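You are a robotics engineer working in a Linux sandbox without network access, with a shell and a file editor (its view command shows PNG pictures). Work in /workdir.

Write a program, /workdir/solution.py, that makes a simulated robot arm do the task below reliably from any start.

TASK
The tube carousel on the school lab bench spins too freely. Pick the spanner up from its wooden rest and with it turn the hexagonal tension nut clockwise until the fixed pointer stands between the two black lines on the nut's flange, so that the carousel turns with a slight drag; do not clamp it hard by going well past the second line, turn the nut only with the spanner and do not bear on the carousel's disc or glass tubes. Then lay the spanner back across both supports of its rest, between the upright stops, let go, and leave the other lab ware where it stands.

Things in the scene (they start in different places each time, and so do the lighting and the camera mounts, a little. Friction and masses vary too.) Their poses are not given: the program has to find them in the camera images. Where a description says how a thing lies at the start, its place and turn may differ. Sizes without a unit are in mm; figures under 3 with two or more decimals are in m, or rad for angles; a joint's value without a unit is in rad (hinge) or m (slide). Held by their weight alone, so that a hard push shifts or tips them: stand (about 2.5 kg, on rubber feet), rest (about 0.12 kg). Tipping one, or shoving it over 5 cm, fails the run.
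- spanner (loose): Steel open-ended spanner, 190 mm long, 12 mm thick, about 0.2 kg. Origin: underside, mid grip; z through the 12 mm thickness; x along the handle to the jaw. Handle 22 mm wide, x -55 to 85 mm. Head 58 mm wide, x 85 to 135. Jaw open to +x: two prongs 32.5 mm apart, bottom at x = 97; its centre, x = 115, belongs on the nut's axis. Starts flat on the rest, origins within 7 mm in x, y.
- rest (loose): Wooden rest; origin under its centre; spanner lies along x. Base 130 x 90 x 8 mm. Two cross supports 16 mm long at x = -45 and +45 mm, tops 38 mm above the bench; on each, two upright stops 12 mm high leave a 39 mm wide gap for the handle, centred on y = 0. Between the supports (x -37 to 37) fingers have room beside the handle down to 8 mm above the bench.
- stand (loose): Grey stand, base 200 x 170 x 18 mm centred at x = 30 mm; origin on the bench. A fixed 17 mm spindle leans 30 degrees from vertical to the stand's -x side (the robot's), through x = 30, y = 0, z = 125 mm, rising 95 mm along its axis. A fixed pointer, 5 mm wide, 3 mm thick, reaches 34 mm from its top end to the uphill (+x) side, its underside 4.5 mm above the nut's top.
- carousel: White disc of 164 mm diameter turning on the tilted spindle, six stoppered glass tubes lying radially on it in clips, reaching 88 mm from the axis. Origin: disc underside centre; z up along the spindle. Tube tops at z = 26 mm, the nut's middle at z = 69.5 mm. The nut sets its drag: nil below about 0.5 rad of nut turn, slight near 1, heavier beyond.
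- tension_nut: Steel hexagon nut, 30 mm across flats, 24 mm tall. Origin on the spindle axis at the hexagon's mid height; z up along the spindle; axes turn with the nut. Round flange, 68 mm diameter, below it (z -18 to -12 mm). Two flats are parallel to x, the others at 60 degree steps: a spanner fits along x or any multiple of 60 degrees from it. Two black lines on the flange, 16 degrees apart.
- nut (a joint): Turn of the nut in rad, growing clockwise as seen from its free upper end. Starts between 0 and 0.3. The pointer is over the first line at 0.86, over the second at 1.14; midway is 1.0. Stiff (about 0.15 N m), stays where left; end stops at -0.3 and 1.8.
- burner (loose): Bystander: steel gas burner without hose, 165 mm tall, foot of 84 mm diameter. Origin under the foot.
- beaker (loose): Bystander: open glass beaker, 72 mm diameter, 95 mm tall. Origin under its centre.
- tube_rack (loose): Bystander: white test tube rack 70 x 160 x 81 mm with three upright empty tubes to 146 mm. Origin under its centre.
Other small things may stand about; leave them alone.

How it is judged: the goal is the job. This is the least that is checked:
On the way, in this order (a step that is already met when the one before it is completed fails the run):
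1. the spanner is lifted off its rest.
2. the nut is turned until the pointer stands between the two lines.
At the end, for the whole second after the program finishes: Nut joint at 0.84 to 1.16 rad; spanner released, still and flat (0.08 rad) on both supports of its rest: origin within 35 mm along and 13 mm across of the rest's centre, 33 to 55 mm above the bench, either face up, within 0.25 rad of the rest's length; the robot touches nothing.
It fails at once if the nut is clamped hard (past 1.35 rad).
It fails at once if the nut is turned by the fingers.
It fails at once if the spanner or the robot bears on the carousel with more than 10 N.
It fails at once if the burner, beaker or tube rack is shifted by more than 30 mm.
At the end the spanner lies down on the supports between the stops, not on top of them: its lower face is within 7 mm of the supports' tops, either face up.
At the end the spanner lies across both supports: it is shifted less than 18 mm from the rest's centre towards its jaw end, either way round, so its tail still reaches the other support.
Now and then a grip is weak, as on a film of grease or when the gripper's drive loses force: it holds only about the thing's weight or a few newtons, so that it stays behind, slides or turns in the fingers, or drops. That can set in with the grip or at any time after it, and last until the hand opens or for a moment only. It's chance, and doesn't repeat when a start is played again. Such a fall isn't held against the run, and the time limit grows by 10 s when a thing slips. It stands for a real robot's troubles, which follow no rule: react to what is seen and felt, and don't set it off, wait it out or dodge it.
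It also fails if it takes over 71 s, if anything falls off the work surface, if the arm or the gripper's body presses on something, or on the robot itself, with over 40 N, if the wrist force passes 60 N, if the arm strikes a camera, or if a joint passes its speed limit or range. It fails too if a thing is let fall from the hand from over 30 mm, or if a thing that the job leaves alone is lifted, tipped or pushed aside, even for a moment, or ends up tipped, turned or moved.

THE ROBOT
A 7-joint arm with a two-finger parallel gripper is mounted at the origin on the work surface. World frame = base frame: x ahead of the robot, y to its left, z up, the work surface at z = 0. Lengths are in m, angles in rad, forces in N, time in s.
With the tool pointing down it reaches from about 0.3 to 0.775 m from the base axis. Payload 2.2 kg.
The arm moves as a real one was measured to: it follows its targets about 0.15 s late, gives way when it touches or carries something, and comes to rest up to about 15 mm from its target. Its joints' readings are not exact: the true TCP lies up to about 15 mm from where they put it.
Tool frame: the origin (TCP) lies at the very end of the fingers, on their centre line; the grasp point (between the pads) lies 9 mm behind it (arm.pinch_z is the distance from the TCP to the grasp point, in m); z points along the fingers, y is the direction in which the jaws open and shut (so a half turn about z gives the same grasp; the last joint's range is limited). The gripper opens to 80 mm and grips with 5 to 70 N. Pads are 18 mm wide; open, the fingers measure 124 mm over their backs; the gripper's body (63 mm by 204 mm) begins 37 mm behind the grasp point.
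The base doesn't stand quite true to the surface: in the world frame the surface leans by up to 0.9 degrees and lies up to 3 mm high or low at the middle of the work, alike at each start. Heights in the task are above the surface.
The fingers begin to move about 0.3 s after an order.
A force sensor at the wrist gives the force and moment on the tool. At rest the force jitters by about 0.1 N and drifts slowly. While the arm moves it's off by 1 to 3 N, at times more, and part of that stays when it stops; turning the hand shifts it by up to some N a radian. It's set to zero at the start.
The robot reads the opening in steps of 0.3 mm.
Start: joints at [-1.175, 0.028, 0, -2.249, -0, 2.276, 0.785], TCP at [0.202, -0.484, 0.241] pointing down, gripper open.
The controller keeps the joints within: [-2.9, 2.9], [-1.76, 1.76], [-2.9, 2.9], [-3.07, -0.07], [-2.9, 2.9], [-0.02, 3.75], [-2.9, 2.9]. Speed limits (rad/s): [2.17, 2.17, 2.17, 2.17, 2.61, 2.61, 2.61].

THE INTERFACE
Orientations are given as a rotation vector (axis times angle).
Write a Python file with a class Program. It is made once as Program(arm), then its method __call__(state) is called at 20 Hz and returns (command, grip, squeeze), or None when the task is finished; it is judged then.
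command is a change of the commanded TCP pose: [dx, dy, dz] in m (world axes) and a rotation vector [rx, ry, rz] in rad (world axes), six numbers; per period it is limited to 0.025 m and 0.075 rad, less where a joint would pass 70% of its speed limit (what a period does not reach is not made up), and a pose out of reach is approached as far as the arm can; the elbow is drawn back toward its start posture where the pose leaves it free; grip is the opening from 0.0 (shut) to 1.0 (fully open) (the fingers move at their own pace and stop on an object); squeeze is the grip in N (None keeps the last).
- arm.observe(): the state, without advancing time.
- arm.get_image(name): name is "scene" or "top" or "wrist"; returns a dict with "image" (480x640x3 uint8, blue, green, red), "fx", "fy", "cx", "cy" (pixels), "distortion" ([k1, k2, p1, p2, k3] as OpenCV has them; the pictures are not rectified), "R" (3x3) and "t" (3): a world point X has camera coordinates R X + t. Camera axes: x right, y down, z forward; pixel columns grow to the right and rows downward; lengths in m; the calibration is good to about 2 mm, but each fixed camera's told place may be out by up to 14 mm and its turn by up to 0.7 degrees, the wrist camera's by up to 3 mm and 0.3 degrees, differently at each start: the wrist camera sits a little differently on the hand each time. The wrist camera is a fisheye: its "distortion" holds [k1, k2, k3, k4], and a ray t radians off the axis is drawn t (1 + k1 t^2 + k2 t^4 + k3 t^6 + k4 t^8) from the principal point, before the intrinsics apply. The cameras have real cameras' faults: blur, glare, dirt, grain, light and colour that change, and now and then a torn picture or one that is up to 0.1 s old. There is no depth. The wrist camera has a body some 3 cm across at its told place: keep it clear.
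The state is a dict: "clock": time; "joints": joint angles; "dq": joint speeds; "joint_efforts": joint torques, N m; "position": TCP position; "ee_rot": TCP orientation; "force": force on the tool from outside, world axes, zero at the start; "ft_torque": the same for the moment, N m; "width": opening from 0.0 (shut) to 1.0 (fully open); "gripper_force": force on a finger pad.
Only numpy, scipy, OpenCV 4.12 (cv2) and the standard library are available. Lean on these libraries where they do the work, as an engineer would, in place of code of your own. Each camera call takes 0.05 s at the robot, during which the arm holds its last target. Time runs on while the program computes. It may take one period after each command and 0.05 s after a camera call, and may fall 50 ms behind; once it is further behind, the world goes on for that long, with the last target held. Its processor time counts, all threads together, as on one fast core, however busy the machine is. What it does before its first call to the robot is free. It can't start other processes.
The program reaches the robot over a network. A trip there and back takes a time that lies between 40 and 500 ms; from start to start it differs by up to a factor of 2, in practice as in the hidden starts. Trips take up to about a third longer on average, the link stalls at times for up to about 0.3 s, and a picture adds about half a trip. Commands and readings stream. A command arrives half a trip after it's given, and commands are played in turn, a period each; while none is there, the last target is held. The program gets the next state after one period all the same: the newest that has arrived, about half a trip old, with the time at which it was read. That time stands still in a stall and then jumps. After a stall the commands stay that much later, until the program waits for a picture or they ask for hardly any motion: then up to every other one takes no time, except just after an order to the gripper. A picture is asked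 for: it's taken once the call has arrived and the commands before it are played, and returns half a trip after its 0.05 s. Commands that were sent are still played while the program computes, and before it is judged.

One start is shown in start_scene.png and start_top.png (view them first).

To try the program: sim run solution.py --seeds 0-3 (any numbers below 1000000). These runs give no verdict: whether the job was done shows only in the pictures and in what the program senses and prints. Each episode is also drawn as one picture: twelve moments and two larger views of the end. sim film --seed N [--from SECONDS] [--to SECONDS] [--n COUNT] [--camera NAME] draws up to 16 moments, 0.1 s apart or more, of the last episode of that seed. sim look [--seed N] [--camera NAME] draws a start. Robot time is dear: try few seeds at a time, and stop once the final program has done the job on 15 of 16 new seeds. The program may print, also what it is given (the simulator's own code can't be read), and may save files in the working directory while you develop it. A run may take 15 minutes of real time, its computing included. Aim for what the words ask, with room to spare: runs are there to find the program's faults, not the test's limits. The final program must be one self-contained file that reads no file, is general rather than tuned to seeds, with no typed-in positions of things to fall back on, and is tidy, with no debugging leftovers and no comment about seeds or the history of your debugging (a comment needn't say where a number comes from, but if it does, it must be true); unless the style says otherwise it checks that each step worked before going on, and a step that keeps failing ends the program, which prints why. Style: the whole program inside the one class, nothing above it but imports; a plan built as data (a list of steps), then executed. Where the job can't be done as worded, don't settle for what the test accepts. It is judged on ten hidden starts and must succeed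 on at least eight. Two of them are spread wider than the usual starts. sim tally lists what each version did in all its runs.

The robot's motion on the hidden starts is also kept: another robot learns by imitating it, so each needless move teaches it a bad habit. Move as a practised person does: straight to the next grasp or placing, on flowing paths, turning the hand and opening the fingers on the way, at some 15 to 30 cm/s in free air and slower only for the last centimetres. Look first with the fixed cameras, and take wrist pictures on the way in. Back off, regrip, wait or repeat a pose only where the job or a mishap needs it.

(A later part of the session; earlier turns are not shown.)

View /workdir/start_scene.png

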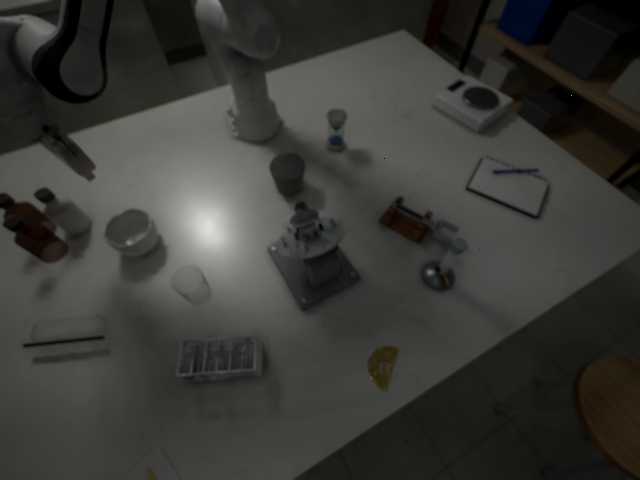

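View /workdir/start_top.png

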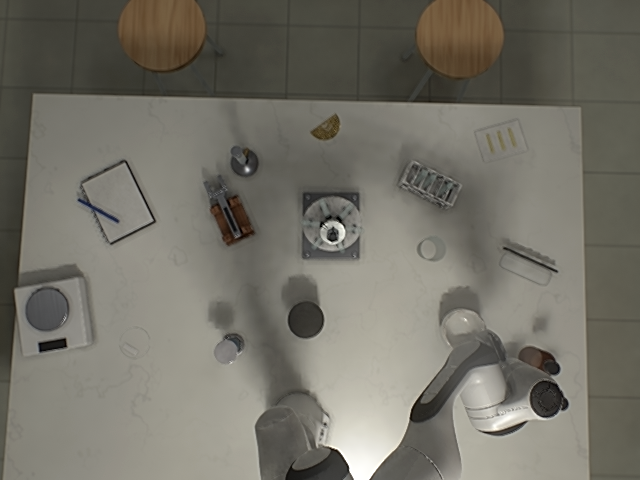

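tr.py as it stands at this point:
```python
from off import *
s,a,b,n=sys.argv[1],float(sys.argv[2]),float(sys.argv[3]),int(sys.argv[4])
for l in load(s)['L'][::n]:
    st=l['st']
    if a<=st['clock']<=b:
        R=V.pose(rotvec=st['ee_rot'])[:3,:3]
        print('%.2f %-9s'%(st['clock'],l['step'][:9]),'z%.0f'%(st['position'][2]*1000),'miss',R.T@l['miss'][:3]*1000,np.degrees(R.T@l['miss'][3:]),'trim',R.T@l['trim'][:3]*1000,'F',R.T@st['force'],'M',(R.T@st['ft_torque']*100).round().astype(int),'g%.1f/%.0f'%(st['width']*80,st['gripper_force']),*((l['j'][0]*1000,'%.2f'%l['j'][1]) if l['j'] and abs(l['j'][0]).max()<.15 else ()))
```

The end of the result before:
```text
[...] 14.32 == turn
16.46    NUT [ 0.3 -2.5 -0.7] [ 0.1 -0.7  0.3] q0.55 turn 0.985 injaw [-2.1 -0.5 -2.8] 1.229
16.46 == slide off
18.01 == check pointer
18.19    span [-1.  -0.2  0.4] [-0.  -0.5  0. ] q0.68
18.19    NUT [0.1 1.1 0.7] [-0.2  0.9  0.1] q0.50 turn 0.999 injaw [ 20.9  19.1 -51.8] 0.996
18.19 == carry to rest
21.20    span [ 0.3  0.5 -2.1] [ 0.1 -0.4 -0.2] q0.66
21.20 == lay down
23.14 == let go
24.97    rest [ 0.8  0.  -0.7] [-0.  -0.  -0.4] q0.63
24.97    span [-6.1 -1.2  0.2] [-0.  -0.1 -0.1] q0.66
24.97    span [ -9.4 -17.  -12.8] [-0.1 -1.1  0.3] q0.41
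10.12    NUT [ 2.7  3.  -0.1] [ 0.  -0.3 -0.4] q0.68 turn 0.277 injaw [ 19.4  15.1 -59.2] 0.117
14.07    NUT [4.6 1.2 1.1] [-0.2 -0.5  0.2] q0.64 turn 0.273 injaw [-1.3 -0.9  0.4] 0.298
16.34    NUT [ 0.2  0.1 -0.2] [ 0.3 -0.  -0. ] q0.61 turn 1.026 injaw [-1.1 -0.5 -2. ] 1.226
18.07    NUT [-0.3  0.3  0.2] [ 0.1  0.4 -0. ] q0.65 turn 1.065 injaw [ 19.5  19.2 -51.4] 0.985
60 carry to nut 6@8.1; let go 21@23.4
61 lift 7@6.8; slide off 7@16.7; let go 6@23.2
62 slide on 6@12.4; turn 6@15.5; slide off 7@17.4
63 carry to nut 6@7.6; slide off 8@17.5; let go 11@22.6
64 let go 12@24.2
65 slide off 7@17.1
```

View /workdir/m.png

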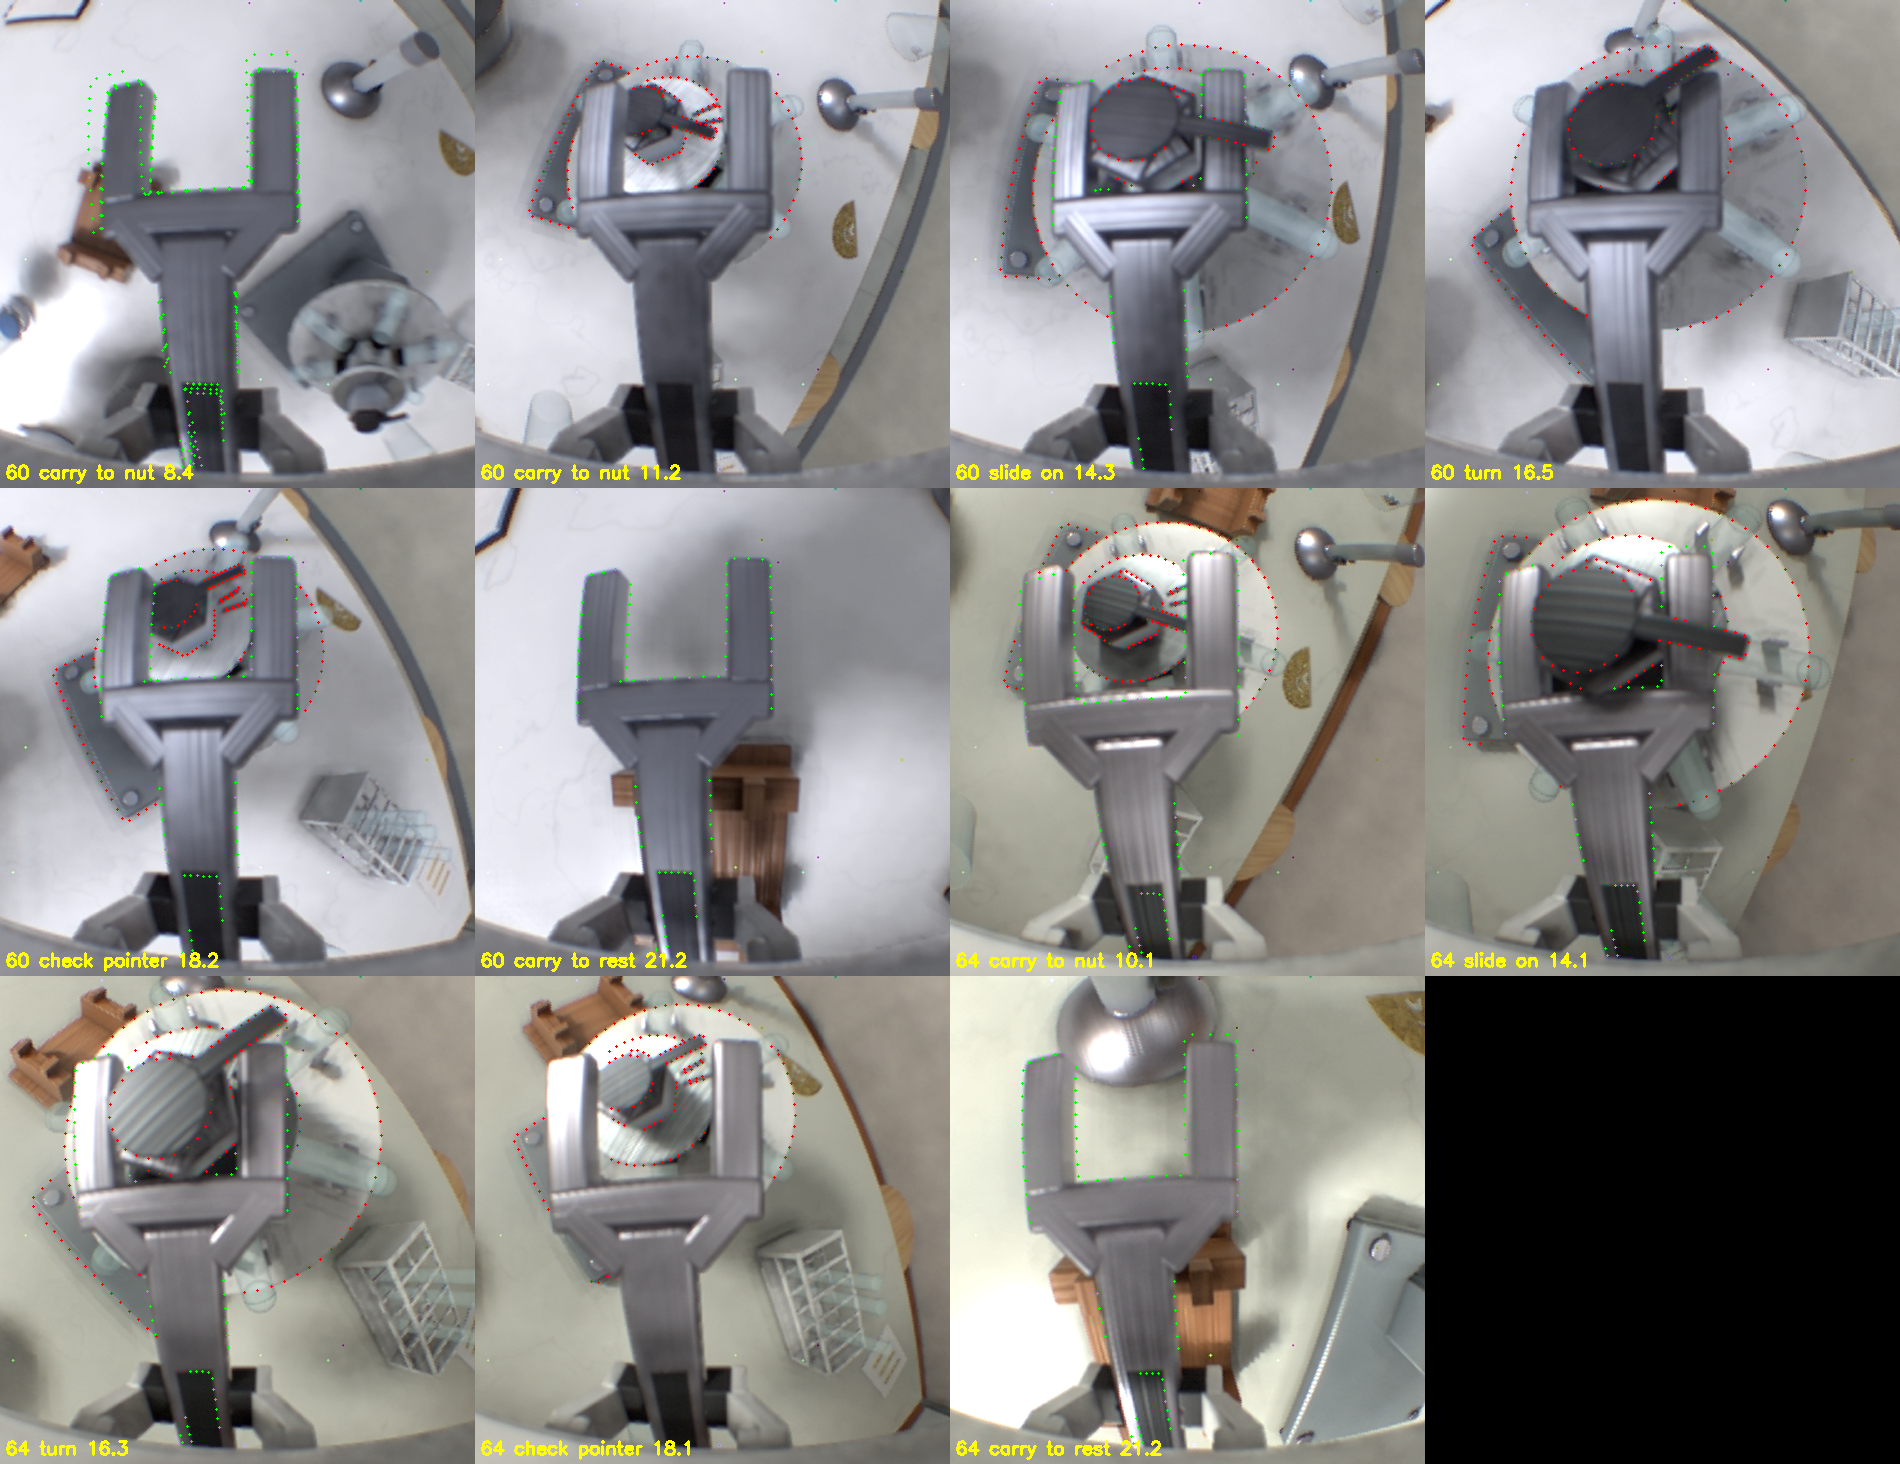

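```bash
cd /workdir && python3 tr.py 60 21.8 24 1; python3 tr.py 64 23.2 24.6 1;python3 tr.py 60 7.2 8.4 1 | cut -c1-20,95-
```

```text
21.81 lay down  z72 miss [-4.2 -1.5 -1.7] [-0.3  0.2 -0.6] trim [ 2.7 -0.2 -2.6] F [ 0.4 -0.3  2.8] M [ -1 -32  -1] g21.3/60
21.85 lay down  z71 miss [-4.1 -1.9 -0. ] [-0.2  0.2 -0.6] trim [ 2.3 -0.2 -2.8] F [ 0.4 -0.1  2.8] M [ -3 -32  -1] g21.3/60
21.90 lay down  z70 miss [-3.9 -2.2  1.7] [-0.   0.2 -0.6] trim [ 1.9 -0.4 -2.9] F [ 0.4 -0.1  2.4] M [ -2 -31   0] g21.3/60
21.96 lay down  z69 miss [-3.2 -2.   1.7] [ 0.1  0.2 -0.5] trim [ 1.4 -0.6 -2.8] F [ 0.3 -0.4  3. ] M [ -1 -31  -1] g21.3/60
22.00 lay down  z67 miss [-2.4 -1.7  0.8] [ 0.1  0.3 -0.4] trim [ 1.2 -0.7 -2.8] F [ 0.2 -0.7  2.9] M [ -1 -33   1] g21.3/60
22.05 lay down  z65 miss [-1.6 -1.2  0.7] [ 0.1  0.3 -0.4] trim [ 0.9 -0.9 -2.7] F [ 0.1 -0.9  2.9] M [  3 -33   0] g21.3/60
22.10 lay down  z62 miss [-0.9 -0.7  0.6] [ 0.1  0.3 -0.4] trim [ 0.7 -1.  -2.6] F [-0.1 -0.6  2.8] M [  1 -34  -1] g21.3/60
22.14 lay down  z60 miss [-0.5 -0.2  0.9] [ 0.   0.3 -0.3] trim [ 0.6 -1.1 -2.6] F [-0.  -0.9  3. ] M [  2 -32  -3] g21.3/60
22.20 lay down  z57 miss [0.2 0.3 0.7] [-0.   0.3 -0.3] trim [ 0.5 -1.1 -2.5] F [-0.2 -0.4  3.1] M [  2 -33  -1] g21.3/60
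22.24 lay down  z55 miss [0.3 0.6 2.6] [-0.1  0.2 -0.4] trim [ 0.5 -1.1 -2.3] F [-0.2 -0.4  3.1] M [  1 -34  -1] g21.3/60
22.30 lay down  z53 miss [0.8 0.9 1.8] [-0.1  0.2 -0.3] trim [ 0.5 -1.1 -2.1] F [ 0.  -0.7  3.1] M [  2 -34   1] g21.3/60
22.36 lay down  z51 miss [1.1 1.1 1.2] [-0.1  0.1 -0.3] trim [ 0.5 -1.  -2. ] F [ 0.3 -0.6  3.2] M [  2 -31   0] g21.3/60
22.39 lay down  z50 miss [1.1 1.1 1.2] [-0.1  0.1 -0.3] trim [ 0.6 -0.9 -1.9] F [ 0.3 -0.6  3.1] M [  1 -34  -1] g21.3/60
22.46 lay down  z49 miss [1.1 0.9 1.6] [-0.1  0.  -0.3] trim [ 0.7 -0.8 -1.7] F [ 0.2 -0.6  2.6] M [  2 -33  -1] g21.3/60
22.48 lay down  z49 miss [1.  0.8 1.7] [-0.1 -0.  -0.3] trim [ 0.8 -0.8 -1.6] F [ 0.4 -0.6  2.4] M [  0 -33   0] g21.3/60
22.48 lay down  z49 miss [1.  0.8 1.7] [-0.1 -0.  -0.3] trim [ 0.8 -0.8 -1.6] F [ 0.4 -0.6  2.4] M [  0 -33   0] g21.3/60
22.60 lay down  z47 miss [1.1 0.4 2.2] [ 0.1 -0.1 -0.2] trim [ 1.  -0.6 -1.2] F [ 0.1 -0.5  2.4] M [ -1 -32  -2] g21.3/60
22.66 lay down  z46 miss [1.3 0.4 2.4] [ 0.1 -0.1 -0.2] trim [ 1.1 -0.5 -0.9] F [-0.  -0.4  2.9] M [ -2 -34   0] g21.3/60
22.70 lay down  z46 miss [1.4 0.5 2.6] [ 0.1 -0.1 -0.2] trim [ 1.2 -0.5 -0.7] F [-0.2 -0.1  3.2] M [  0 -34  -1] g21.3/60
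22.75 lay down  z45 miss [1.5 0.6 2.9] [ 0.1 -0.1 -0.1] trim [ 1.4 -0.4 -0.5] F [ 0.3 -0.6  3. ] M [  2 -34   0] g21.3/60
22.80 lay down  z45 miss [1.5 0.6 3.5] [ 0.1 -0.1 -0.1] trim [ 1.5 -0.4 -0.1] F [-0.1 -0.7  3. ] M [  4 -32  -1] g21.3/60
22.85 lay down  z44 miss [1.5 0.5 3.6] [ 0.2 -0.1 -0.1] trim [ 1.7 -0.3  0.2] F [-0.  -0.5  2.9] M [  1 -33   0] g21.3/60
22.90 lay down  z43 miss [1.5 0.2 3.6] [ 0.2 -0.1 -0.2] trim [ 1.8 -0.3  0.6] F [-0.2 -0.5  2.6] M [  1 -33  -1] g21.3/60
22.90 lay down  z43 miss [1.5 0.2 3.6] [ 0.2 -0.1 -0.2] trim [ 1.8 -0.3  0.6] F [-0.2 -0.5  2.6] M [  1 -33  -1] g21.3/60
23.00 lay down  z41 miss [ 1.4 -0.1  3.5] [ 0.2 -0.1 -0.4] trim [ 2.1 -0.2  1.3] F [ 0.  -0.4  2.7] M [  2 -32   1] g21.3/60
23.06 lay down  z40 miss [ 1.3 -0.2  3.2] [ 0.2 -0.1 -0.5] trim [ 2.3 -0.2  1.7] F [-0.  -0.7  2.5] M [  1 -34   0] g21.3/60
23.10 lay down  z39 miss [ 1.1 -0.2  2.9] [ 0.1 -0.1 -0.6] trim [ 2.4 -0.2  2. ] F [ 0.3 -0.8  2.6] M [  3 -34   1] g21.3/60
23.14 let go    z38 miss [ 1.  -0.2  2.6] [ 0.1 -0.1 -0.6] trim [ 2.5 -0.2  2.1] F [-3.  -0.5 -4. ] M [  0 -76  -1] g21.3/60
23.20 let go    z38 miss [0.6 0.9 3.3] [ 0.1 -0.2 -0.7] trim [ 2.5 -0.2  2.1] F [-3.3 -0.5 -6. ] M [  1 -79  -1] g21.3/60
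23.26 let go    z38 miss [0.1 0.9 4.4] [ 0.1 -0.3 -0.7] trim [ 2.4 -0.2  2. ] F [-3.1 -0.8 -4.5] M [  9 -74   1] g21.3/60
23.30 let go    z38 miss [-0.1  0.8  5. ] [ 0.2 -0.3 -0.6] trim [ 2.3 -0.2  1.9] F [-3.8 -0.9 -6.2] M [ 12 -89   0] g21.3/60
23.35 let go    z38 miss [ 0.6  0.9 -0. ] [ 0.2 -0.3 -0.6] trim [ 2.1 -0.3  1.3] F [ -9.5  -1.2 -18.5] M [  11 -206    2] g21.3/60
23.40 let go    z38 miss [ 0.6  0.9 -0. ] [ 0.3 -0.2 -0.6] trim [ 1.7 -0.3  0.6] F [ -9.1  -1.1 -18.6] M [  14 -203    4] g21.3/60
23.45 let go    z38 miss [ 0.6  0.9 -2. ] [ 0.2 -0.3 -0.6] trim [ 1.5 -0.3  0.1] F [-3.1 -1.1 -4.8] M [ 10 -71   1] g21.3/60
23.50 let go    z38 miss [ 0.4  0.6 -2. ] [ 0.2 -0.3 -0.4] trim [ 1.4 -0.3 -0.3] F [-2.6 -2.1 -4. ] M [ 38 -67  -5] g21.3/60
23.54 let go    z38 miss [ 0.3  0.5 -2. ] [ 0.1 -0.3 -0.3] trim [ 1.3 -0.3 -0.5] F [-2.6 -2.  -3.8] M [ 36 -66  -5] g21.3/60
23.60 let go    z38 miss [ 0.2  0.5 -2. ] [ 0.1 -0.3 -0.2] trim [ 1.2 -0.4 -0.8] F [-3.  -1.6 -4.2] M [ 26 -73  -4] g21.3/60
23.65 let go    z38 miss [ 0.2  0.5 -2. ] [ 0.1 -0.2 -0.2] trim [ 1.1 -0.4 -0.9] F [-0.1 -0.7  0.3] M [  5 -24  -2] g22.3/0
23.71 let go    z38 miss [-0.   0.2 -2. ] [ 0.  -0.3 -0.2] trim [ 1.1 -0.4 -1. ] F [ 0.4 -0.3  0.1] M [  3 -19   1] g26.1/0
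23.75 let go    z38 miss [-0.1 -0.1 -2. ] [-0.  -0.3 -0.3] trim [ 1.1 -0.4 -1. ] F [ 0.4 -0.4  0.3] M [  1 -19  -1] g29.9/0
23.81 let go    z38 miss [-0.2 -0.4 -2. ] [-0.  -0.2 -0.3] trim [ 1.1 -0.4 -1.1] F [ 0.4 -0.2  0.2] M [ -1 -21   0] g35.3/0
23.86 let go    z38 miss [-0.2 -0.5 -2. ] [-0.1 -0.2 -0.3] trim [ 1.1 -0.4 -1.2] F [ 0.4 -0.2  0.1] M [ -1 -21   1] g40.4/0
23.90 let go    z38 miss [-0.3 -0.4 -2. ] [-0.1 -0.2 -0.3] trim [ 1.1 -0.4 -1.3] F [ 0.2 -0.2  0.4] M [  1 -22   0] g44.5/0
23.96 let go    z38 miss [-0.4 -0.1 -2. ] [-0.1 -0.2 -0.3] trim [ 1.1 -0.5 -1.5] F [-0.  -0.3  0.2] M [  2 -22  -1] g48.0/0
23.22 lay down  z56 miss [ 4.9 -0.6  5.3] [ 0.1 -0.1 -0.3] trim [-2.1 -1.4 -1. ] F [ 0.4 -0.4  2.1] M [28  1 -1] g21.6/60
23.27 lay down  z56 miss [ 4.9 -0.7  5.8] [ 0.1 -0.1 -0.3] trim [-1.5 -1.4 -0.3] F [ 0.3 -0.3  2.3] M [28  1 -2] g21.6/60
23.32 lay down  z56 miss [ 4.9 -0.8  6.3] [ 0.1 -0.1 -0.3] trim [-1.  -1.5  0.3] F [ 0.4 -0.2  2.2] M [27 -1 -1] g21.6/60
23.38 lay down  z55 miss [ 4.9 -0.9  6.8] [ 0.1 -0.1 -0.3] trim [-0.5 -1.6  0.9] F [ 0.1 -0.2  2.4] M [30 -1 -1] g21.6/60
23.42 lay down  z55 miss [ 5.  -0.8  7.3] [ 0.  -0.1 -0.3] trim [-0.  -1.6  1.5] F [ 0.2 -0.5  2.1] M [30  1 -2] g21.6/60
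23.48 lay down  z54 miss [ 5.  -0.8  7.5] [ 0.  -0.1 -0.3] trim [ 0.6 -1.7  2.4] F [ 0.3 -0.4  2.2] M [29  0 -2] g21.6/60
23.52 lay down  z53 miss [ 5.1 -0.7  7.2] [ 0.  -0.1 -0.2] trim [ 1.2 -1.8  3.2] F [ 0.2 -0.3  2.3] M [29 -2  0] g21.6/60
23.57 lay down  z52 miss [ 5.  -0.6  6.5] [-0.  -0.1 -0.2] trim [ 1.7 -1.9  3.9] F [-0.1 -0.4  2.1] M [30 -2 -2] g21.6/60
23.62 lay down  z50 miss [ 4.8 -0.6  5.9] [-0.  -0.1 -0.2] trim [ 2.1 -1.9  4.5] F [ 0.1 -0.2  2.3] M [29 -1 -3] g21.6/60
23.67 lay down  z48 miss [ 4.5 -0.5  5.2] [-0.  -0.1 -0.2] trim [ 2.7 -2.   5.1] F [-0.3 -0.1  2.1] M [28 -2 -2] g21.6/60
23.73 lay down  z46 miss [ 3.9 -0.4  4.2] [-0.  -0.  -0.2] trim [ 3.2 -2.1  5.8] F [ 0.1 -0.1  2.5] M [27  0 -2] g21.6/60
23.77 lay down  z45 miss [ 3.3 -0.3  3.3] [-0.1 -0.  -0.1] trim [ 3.6 -2.1  6.3] F [ 0.1 -0.1  1.6] M [28 -6 -2] g21.6/60
23.82 let go    z44 miss [ 2.7 -0.3  3. ] [-0.1 -0.  -0.1] trim [ 3.9 -2.1  6.5] F [-2.3  0.7 -3.1] M [ 13 -32   2] g21.6/60
23.88 let go    z44 miss [ 1.7 -0.3  4. ] [-0.  -0.1 -0.1] trim [ 4.  -2.1  6.7] F [-1.6  0.4 -2.9] M [ 17 -25  -1] g21.6/60
23.93 let go    z44 miss [ 0.9 -0.4  5.1] [-0.  -0.2 -0.1] trim [ 4.1 -2.1  6.8] F [-1.2  0.6 -2.4] M [ 17 -20   0] g21.6/60
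23.98 let go    z43 miss [ 0.5 -0.5  5.6] [-0.  -0.2 -0.1] trim [ 4.1 -2.1  6.8] F [-2.4  0.9 -4.8] M [ 10 -37   0] g21.6/60
24.02 let go    z43 miss [0.  0.1 0.7] [-0.  -0.2 -0.1] trim [ 4.1 -2.1  6.6] F [-3.4  1.3 -6.9] M [  8 -50  -1] g21.6/60
24.07 let go    z43 miss [-0.3  0.2  0.2] [-0.  -0.2 -0.1] trim [ 4.  -2.1  6.4] F [-4.1  1.3 -8. ] M [  7 -60  -1] g21.6/60
24.12 let go    z43 miss [-0.7  0.1  0.5] [ 0.  -0.2 -0.1] trim [ 3.9 -2.   6. ] F [-4.2  1.3 -9. ] M [  4 -63   1] g21.6/60
24.18 let go    z43 miss [-1.   0.6 -2.8] [ 0.  -0.2 -0.1] trim [ 3.7 -1.9  5.6] F [ -4.8   1.6 -10.2] M [  2 -74  -1] g21.6/60
24.22 let go    z43 miss [-1.2  0.6 -2.8] [ 0.  -0.2 -0.1] trim [ 3.5 -1.9  5.2] F [-5.6  1.7 -9.9] M [ -3 -89   1] g21.6/60
24.27 let go    z43 miss [-1.8  0.6 -2.3] [-0.  -0.3 -0. ] trim [ 3.4 -1.8  4.8] F [-2.5  0.9 -4.9] M [ 10 -37   2] g21.6/60
24.32 let go    z44 miss [-2.1  0.7 -2.1] [-0.1 -0.3  0.1] trim [ 3.3 -1.7  4.6] F [-1.6  0.4 -3.1] M [ 15 -22   2] g21.6/60
24.37 let go    z43 miss [-2.1  0.6 -2.1] [-0.2 -0.3  0.1] trim [ 3.2 -1.7  4.4] F [-0.7  0.3 -3.3] M [19 -2  1] g21.6/60
24.42 let go    z43 miss [-2.1  0.6 -2.1] [-0.2 -0.3  0.2] trim [ 3.2 -1.7  4.2] F [-0.6  0.4 -3.4] M [19  1  0] g21.6/60
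24.47 let go    z43 miss [-2.   0.6 -2.2] [-0.2 -0.2  0.2] trim [ 3.2 -1.7  4.1] F [ 0.7 -0.1 -0.1] M [22  7 -1] g23.5/0
24.52 let go    z42 miss [-1.6  0.8 -3.2] [-0.2 -0.1  0.2] trim [ 3.1 -1.6  4.1] F [0.4 0.1 0.5] M [21  3  0] g27.3/0
24.57 let go    z41 miss [-1.   1.  -4.6] [-0.2 -0.   0.2] trim [ 3.1 -1.6  3.9] F [ 0.2 -0.2  0.9] M [22  3 -2] g32.4/0
7.20 carry to  z79 m1.7] M [  4 -10  -1] g21.3/60
7.23 carry to  z79 m2.8] M [  3 -19   0] g21.3/60
7.29 carry to  z80 m4. ] M [  1 -19  -1] g21.3/60
7.34 carry to  z82 m4.2] M [  4 -14   1] g21.3/60
7.39 carry to  z86 m4.8] M [  6 -13   1] g21.3/60
7.44 carry to  z93 m5. ] M [  8 -17   0] g21.3/60
7.49 carry to  z104  5.4] M [  9 -14   0] g21.3/60
7.55 carry to  z120  5.3] M [10 -9 -1] g21.3/60
7.58 carry to  z131  5. ] M [15 -7 -1] g21.3/60
7.58 carry to  z131  5. ] M [15 -7 -1] g21.3/60
7.69 carry to  z168  2.6] M [17 -2 -1] g21.3/60
7.75 carry to  z187  0.9] M [ 16 -10  -2] g21.3/60
7.80 carry to  z202 -1.5] M [-14  -4   6] g21.6/35
7.83 carry to  z210 -1.3] M [14 -6 -4] g21.6/23
7.89 carry to  z221  1.7] M [ 25 -13   1] g21.3/60
7.95 carry to  z230  3.8] M [ 34 -14  -1] g21.3/60
7.99 carry to  z236  3.8] M [ 36 -12   0] g21.3/60
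8.05 carry to  z245  3.9] M [ 37 -11  -2] g21.3/60
8.09 carry to  z252  3.8] M [ 31 -11  -1] g21.3/60
8.14 carry to  z260  3.8] M [ 27 -17  -2] g21.3/60
```

```bash
cd /workdir && md5sum solution.py; sim run solution.py --seeds 100-107
```

```text
7118f01cda33781fd314094eb97fe86a  solution.py
seed 100: ran (25.0 s, 0.38 s of it while the program computed)
  peaks (forces smoothed over 0.04 s; joint_speed as a share of its limit): {'wrist_N': 6.09, 'joint_speed': 0.53}
  printed:
    Done: the nut stands at 1.02 rad and the spanner is back on its rest.
seed 101: ran (25.55 s, 0.42 s of it while the program computed)
  peaks (forces smoothed over 0.04 s; joint_speed as a share of its limit): {'wrist_N': 5.27, 'joint_speed': 0.67}
  printed:
    Done: the nut stands at 0.98 rad and the spanner is back on its rest.
seed 102: ran (28.58 s, 0.62 s of it while the program computed)
  peaks (forces smoothed over 0.04 s; joint_speed as a share of its limit): {'wrist_N': 4.77, 'joint_speed': 0.55}
  printed:
    Done: the nut stands at 1.03 rad and the spanner is back on its rest.
seed 103: ran (26.54 s, 0.46 s of it while the program computed)
  peaks (forces smoothed over 0.04 s; joint_speed as a share of its limit): {'wrist_N': 4.92, 'joint_speed': 0.58}
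  printed:
    Done: the nut stands at 0.96 rad and the spanner is back on its rest.
seed 104: ran (26.03 s, 0.51 s of it while the program computed)
  peaks (forces smoothed over 0.04 s; joint_speed as a share of its limit): {'wrist_N': 5.42, 'joint_speed': 0.55}
  printed:
    Done: the nut stands at 1.01 rad and the spanner is back on its rest.
seed 105: ran (26.32 s, 0.44 s of it while the program computed)
  peaks (forces smoothed over 0.04 s; joint_speed as a share of its limit): {'wrist_N': 9.24, 'joint_speed': 0.6}
  printed:
    Done: the nut stands at 1.00 rad and the spanner is back on its rest.
seed 106: ran (28.02 s, 0.44 s of it while the program computed)
  peaks (forces smoothed over 0.04 s; joint_speed as a share of its limit): {'wrist_N': 6.13, 'joint_speed': 0.62}
  printed:
    Done: the nut stands at 1.00 rad and the spanner is back on its rest.
seed 107: ran (24.85 s, 0.36 s of it while the program computed)
  peaks (forces smoothed over 0.04 s; joint_speed as a share of its limit): {'wrist_N': 12.1, 'joint_speed': 0.6}
  printed:
    Done: the nut stands at 0.99 rad and the spanner is back on its rest.
seed 100 drawn, picture: /workdir/pics/film_57_100.png
seed 101 drawn, picture: /workdir/pics/film_57_101.png
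seed 102 drawn, picture: /workdir/pics/film_57_102.png
seed 103 drawn, picture: /workdir/pics/film_57_103.png
seed 104 drawn, picture: /workdir/pics/film_57_104.png
seed 105 drawn, picture: /workdir/pics/film_57_105.png
seed 106 drawn, picture: /workdir/pics/film_57_106.png
seed 107 drawn, picture: /workdir/pics/film_57_107.png
8 run
```

```bash
cd /workdir && sim run solution.py --seeds 108-115 | sed 's/(forces smoothed.*limit)//' | grep -v printed:; sim film --seed 103 --from 17 --to 20 --n 8 --camera wrist; sim look --seed 100 --camera top
```

```text
seed 108: ran (24.86 s, 0.32 s of it while the program computed)
  peaks : {'wrist_N': 6.34, 'joint_speed': 0.56}
    Done: the nut stands at 1.02 rad and the spanner is back on its rest.
seed 109: ran (26.34 s, 0.37 s of it while the program computed)
  peaks : {'wrist_N': 7.03, 'joint_speed': 0.54}
    Step 'carry to nut': the grip faltered; going on from 'carry to nut'.
    Done: the nut stands at 1.04 rad and the spanner is back on its rest.
seed 110: ran (25.17 s, 0.54 s of it while the program computed)
  peaks : {'wrist_N': 8.84, 'joint_speed': 0.56}
    Done: the nut stands at 1.00 rad and the spanner is back on its rest.
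seed 111: ran (25.91 s, 0.38 s of it while the program computed)
  peaks : {'wrist_N': 5.02, 'joint_speed': 0.59}
    Done: the nut stands at 1.00 rad and the spanner is back on its rest.
seed 112: ran (25.62 s, 0.46 s of it while the program computed)
  peaks : {'wrist_N': 8.41, 'joint_speed': 0.52}
    Done: the nut stands at 1.03 rad and the spanner is back on its rest.
seed 113: ran (26.7 s, 0.37 s of it while the program computed)
  peaks : {'wrist_N': 6.98, 'joint_speed': 0.57}
    Done: the nut stands at 1.01 rad and the spanner is back on its rest.
seed 114: ran (23.63 s, 0.38 s of it while the program computed)
  peaks : {'wrist_N': 4.93, 'joint_speed': 0.55}
    Done: the nut stands at 0.98 rad and the spanner is back on its rest.
seed 115: ran (24.82 s, 0.46 s of it while the program computed)
  peaks : {'wrist_N': 16.46, 'joint_speed': 0.56}
    Done: the nut stands at 0.99 rad and the spanner is back on its rest.
seed 108 drawn, picture: /workdir/pics/film_65_108.png
seed 109 drawn, picture: /workdir/pics/film_65_109.png
seed 110 drawn, picture: /workdir/pics/film_65_110.png
seed 111 drawn, picture: /workdir/pics/film_65_111.png
seed 112 drawn, picture: /workdir/pics/film_65_112.png
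seed 113 drawn, picture: /workdir/pics/film_65_113.png
seed 114 drawn, picture: /workdir/pics/film_65_114.png
seed 115 drawn, picture: /workdir/pics/film_65_115.png
8 run
picture: /workdir/pics/part_1_103.png
picture: /workdir/pics/look_71.png
```

```bash
cd /workdir && python3 - <<'EOF'
import cv2,glob,numpy as np
A=[];B=[]
for s in range(100,116):
    im=cv2.imread(glob.glob(f'pics/film_*_{s}.png')[0])
    w=cv2.resize(im[675:1035,120:480],(400,400));cv2.putText(w,str(s),(5,25),0,.8,(0,255,255),2);A.append(w)
    b=cv2.resize(np.hstack([im[:225,:300],im[450:675,900:]]),None,fx=1.1,fy=1.1);cv2.putText(b,str(s),(5,240),0,.6,(0,255,255),2);B.append(b)
cv2.imwrite('m.png',np.vstack([np.hstack(A[i:i+4]) for i in range(0,16,4)]))
B+=[B[0]*0]*2
cv2.imwrite('m2.png',np.vstack([np.hstack(B[i:i+3]) for i in range(0,18,3)]))
EOF
sim tally; md5sum solution.py; grep -nE "seed|debug|open\(|pickle|TODO" solution.py
```

View /workdir/m.png

View /workdir/m2.png

View /workdir/pics/part_1_103.png

```text
versions 1-3: 9 runs
version 4, dev.py: 4 runs, on seeds 1-4; peak wrist force 18 N, highest fall 1 mm, largest shift of a thing to be left alone 0 mm
version 5, dev.py: 4 runs, on seeds 1-4; peak wrist force 6 N, highest fall 0 mm, largest shift of a thing to be left alone 0 mm
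version 6, dev.py: 8 runs, on seeds 5-12; peak wrist force 14 N, highest fall 0 mm, largest shift of a thing to be left alone 0 mm
version 7, dev.py: 8 runs, on seeds 14-15,25-26,29,31,44,59; peak wrist force 14 N, highest fall 0 mm, largest shift of a thing to be left alone 0 mm
version 8, dev.py: 2 runs, on seeds 6,14; peak wrist force 9 N, highest fall 0 mm, largest shift of a thing to be left alone 0 mm
version 9, dev.py: 2 runs, on seeds 16-17; peak wrist force 42 N, highest fall 109 mm, largest shift of a thing to be left alone 3 mm
version 10, dev.py: 2 runs, on seeds 18-19; peak wrist force 24 N, highest fall 102 mm, largest shift of a thing to be left alone 0 mm
version 11, dev.py: 2 runs, on seeds 20-21; peak wrist force 20 N, highest fall 0 mm, largest shift of a thing to be left alone 0 mm
version 12, dev.py: 1 runs, on seeds 17; peak wrist force 9 N, highest fall 97 mm, largest shift of a thing to be left alone 0 mm
version 13, dev.py: 1 runs, on seeds 18; peak wrist force 14 N, highest fall 79 mm, largest shift of a thing to be left alone 4 mm
version 14, dev.py: 6 runs, on seeds 60-65; peak wrist force 19 N, highest fall 0 mm, largest shift of a thing to be left alone 0 mm
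version 15, solution.py as it stands: 16 runs, on seeds 100-115; peak wrist force 16 N, highest fall 0 mm, largest shift of a thing to be left alone 0 mm
7118f01cda33781fd314094eb97fe86a  solution.py
```

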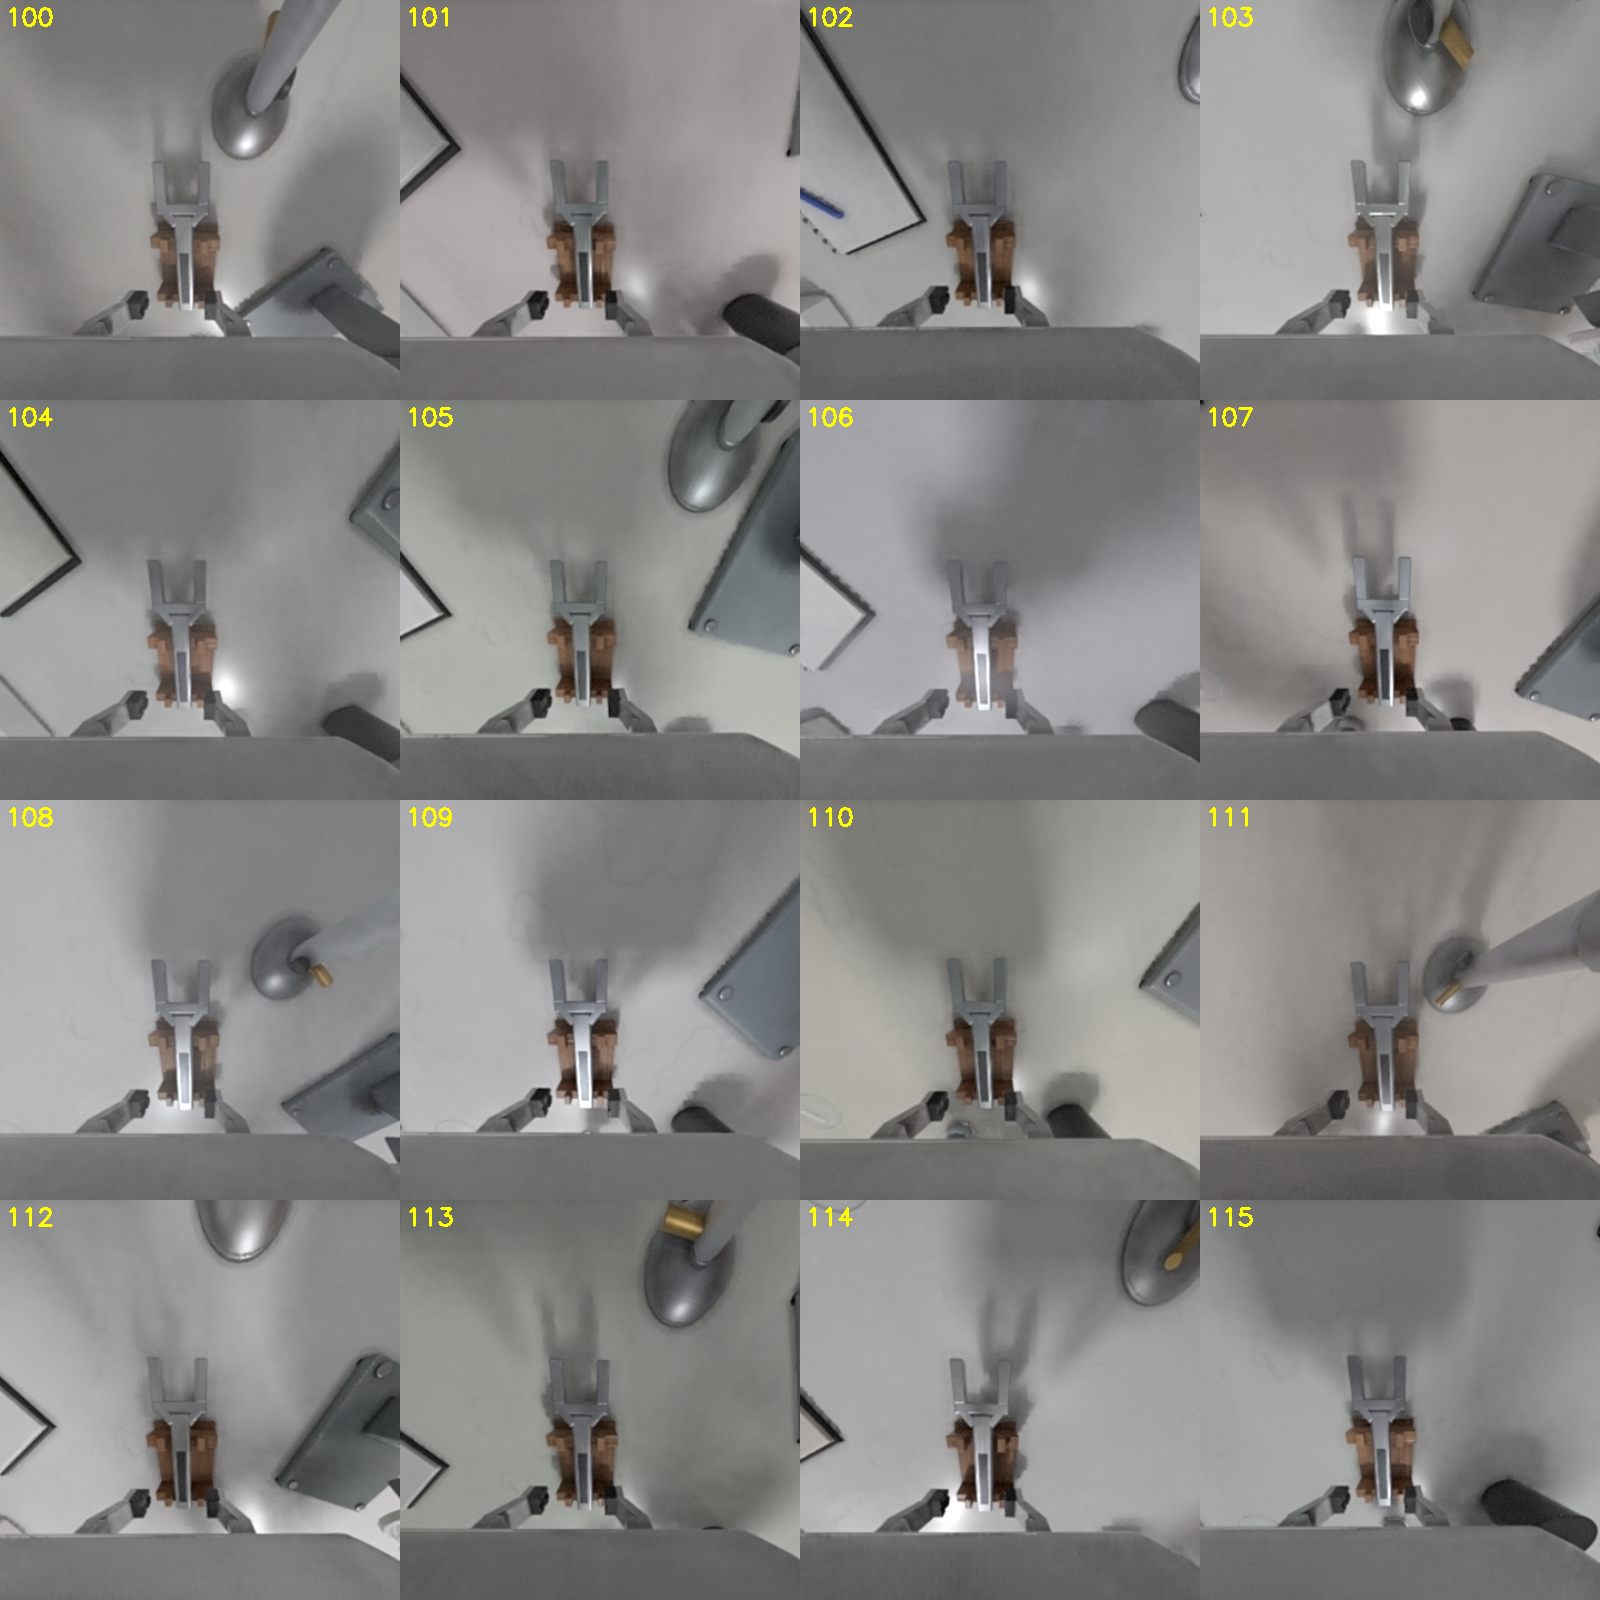

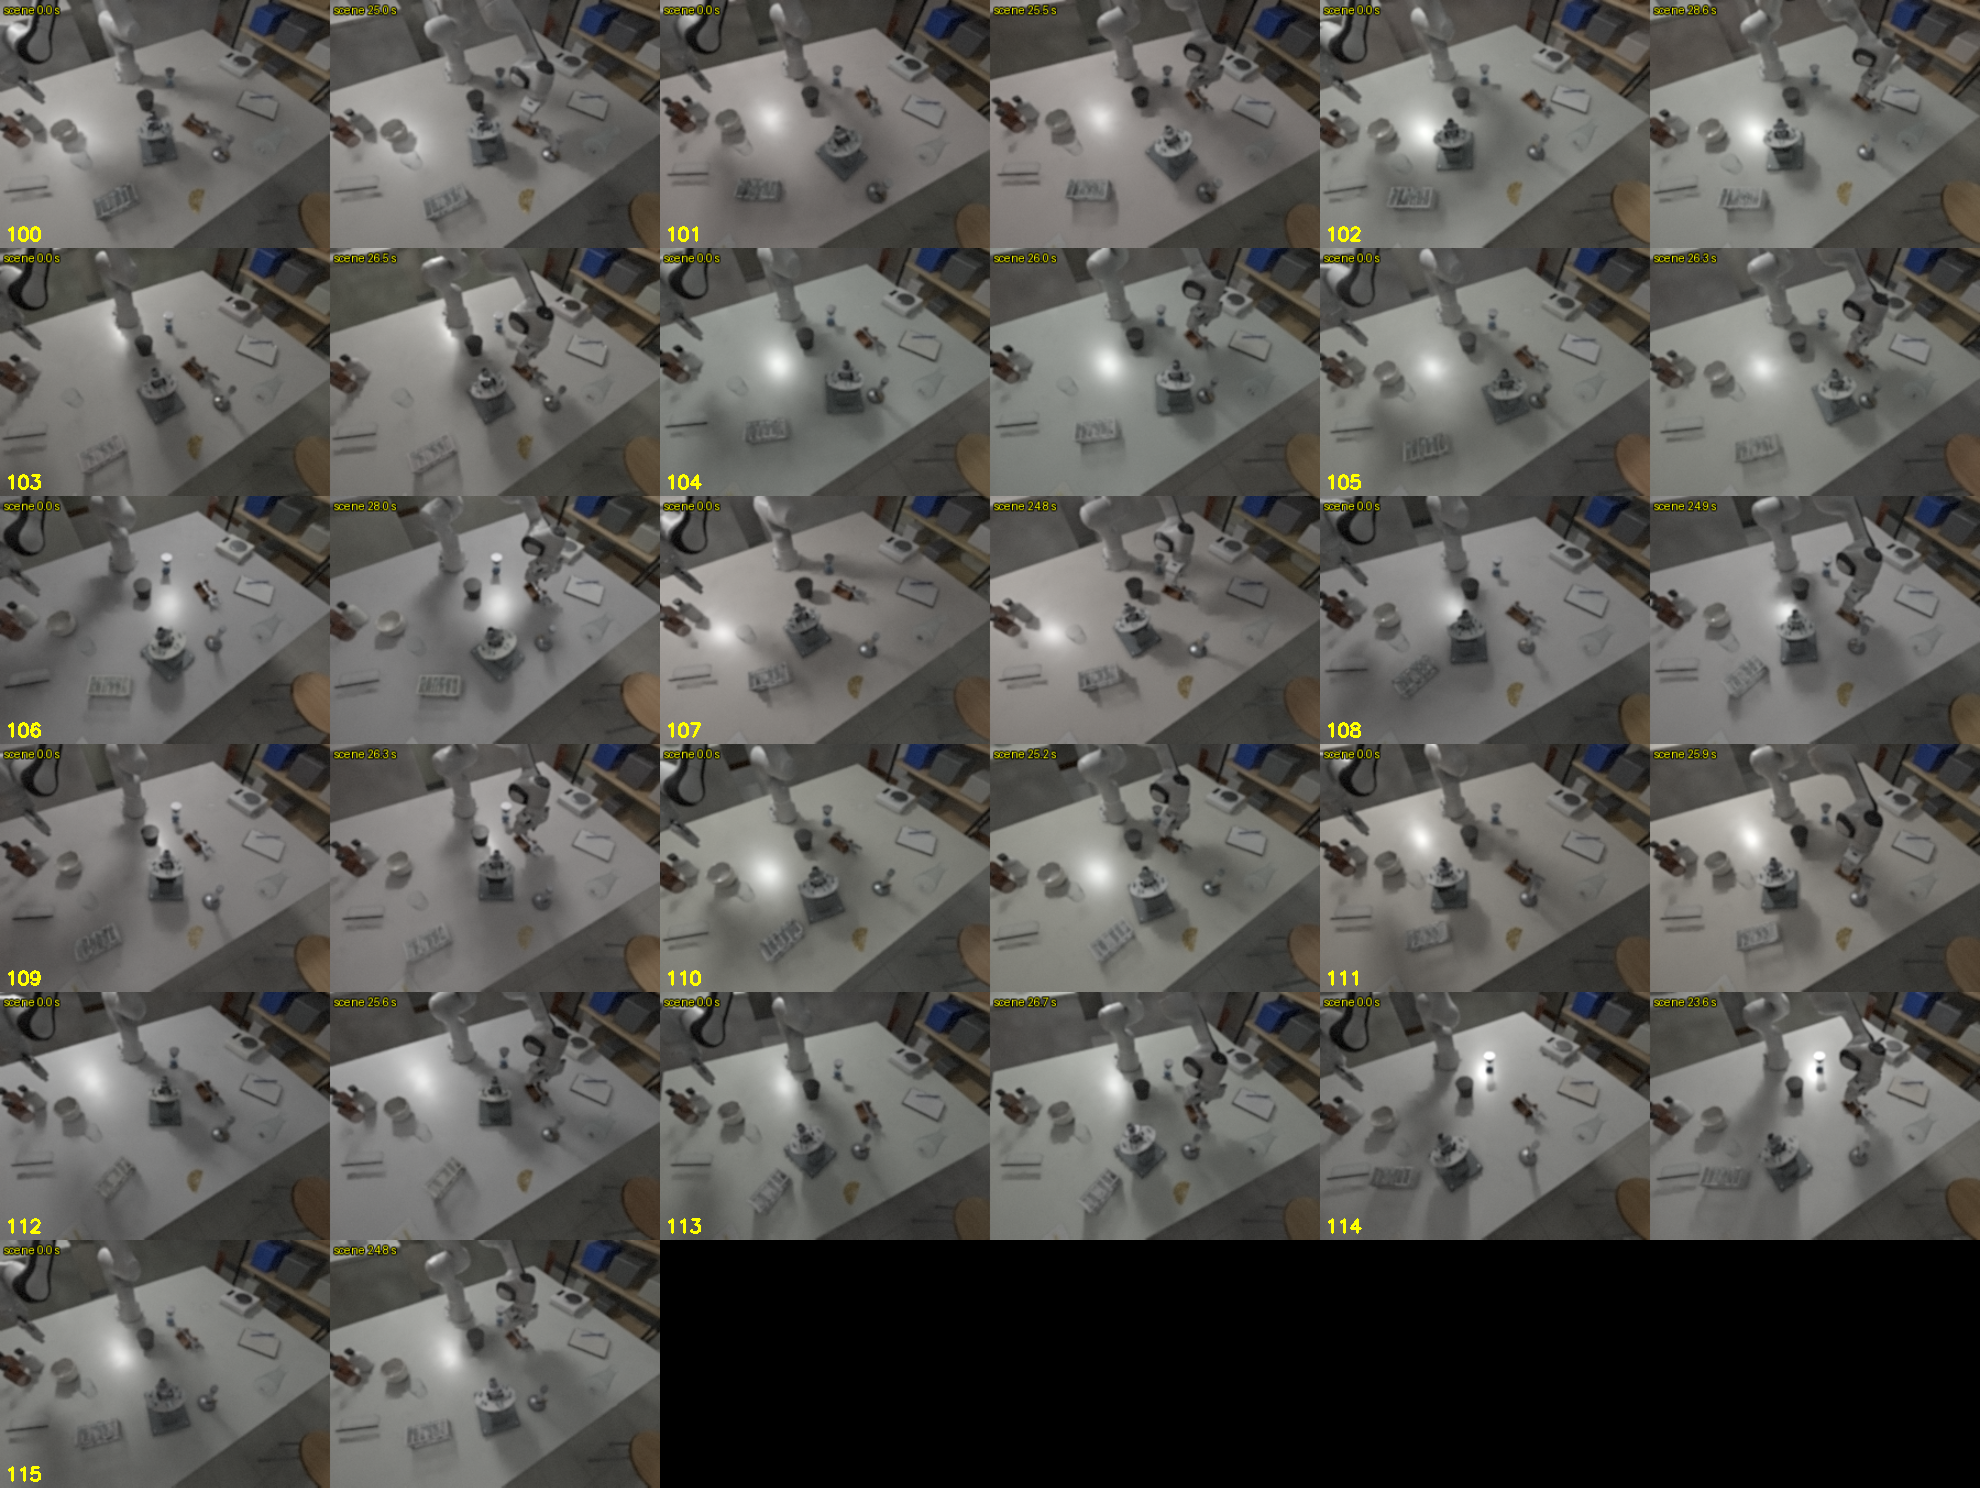

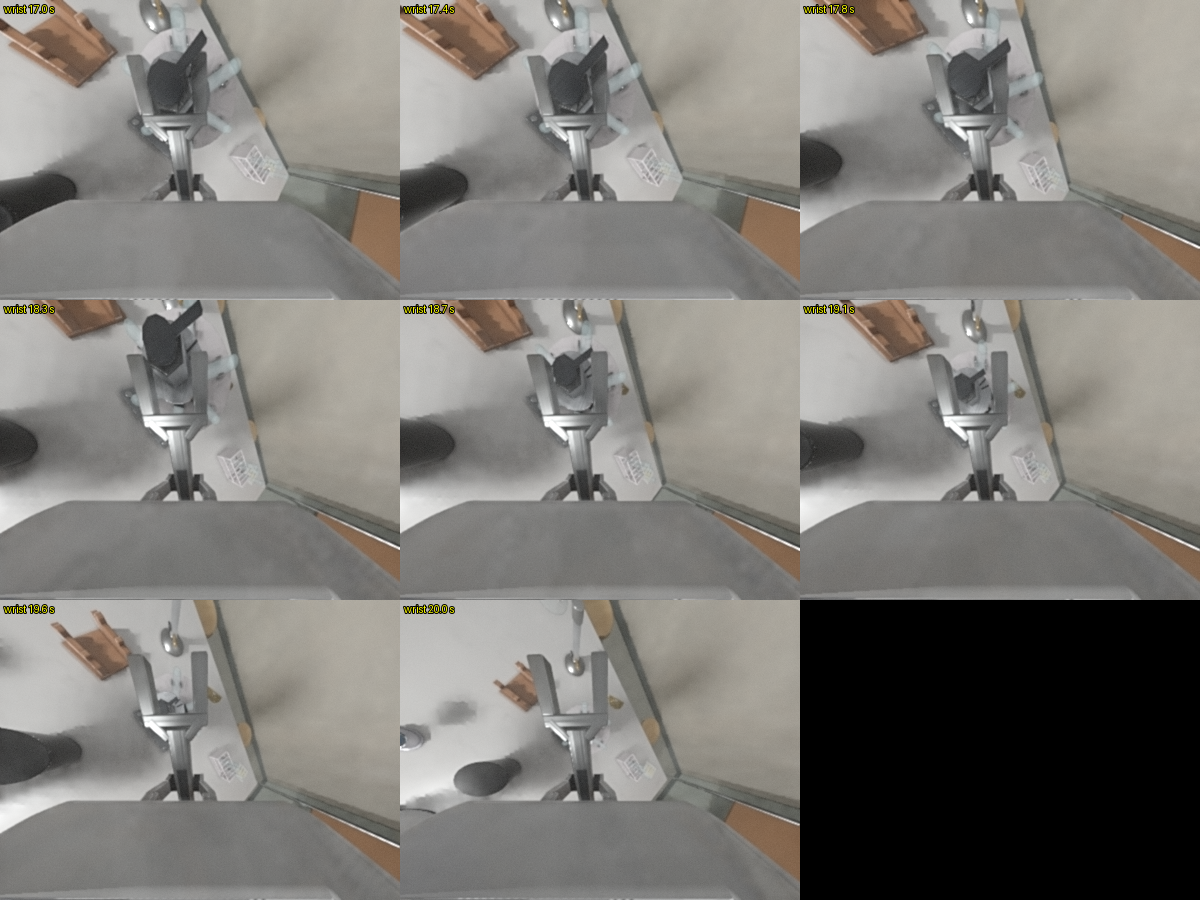

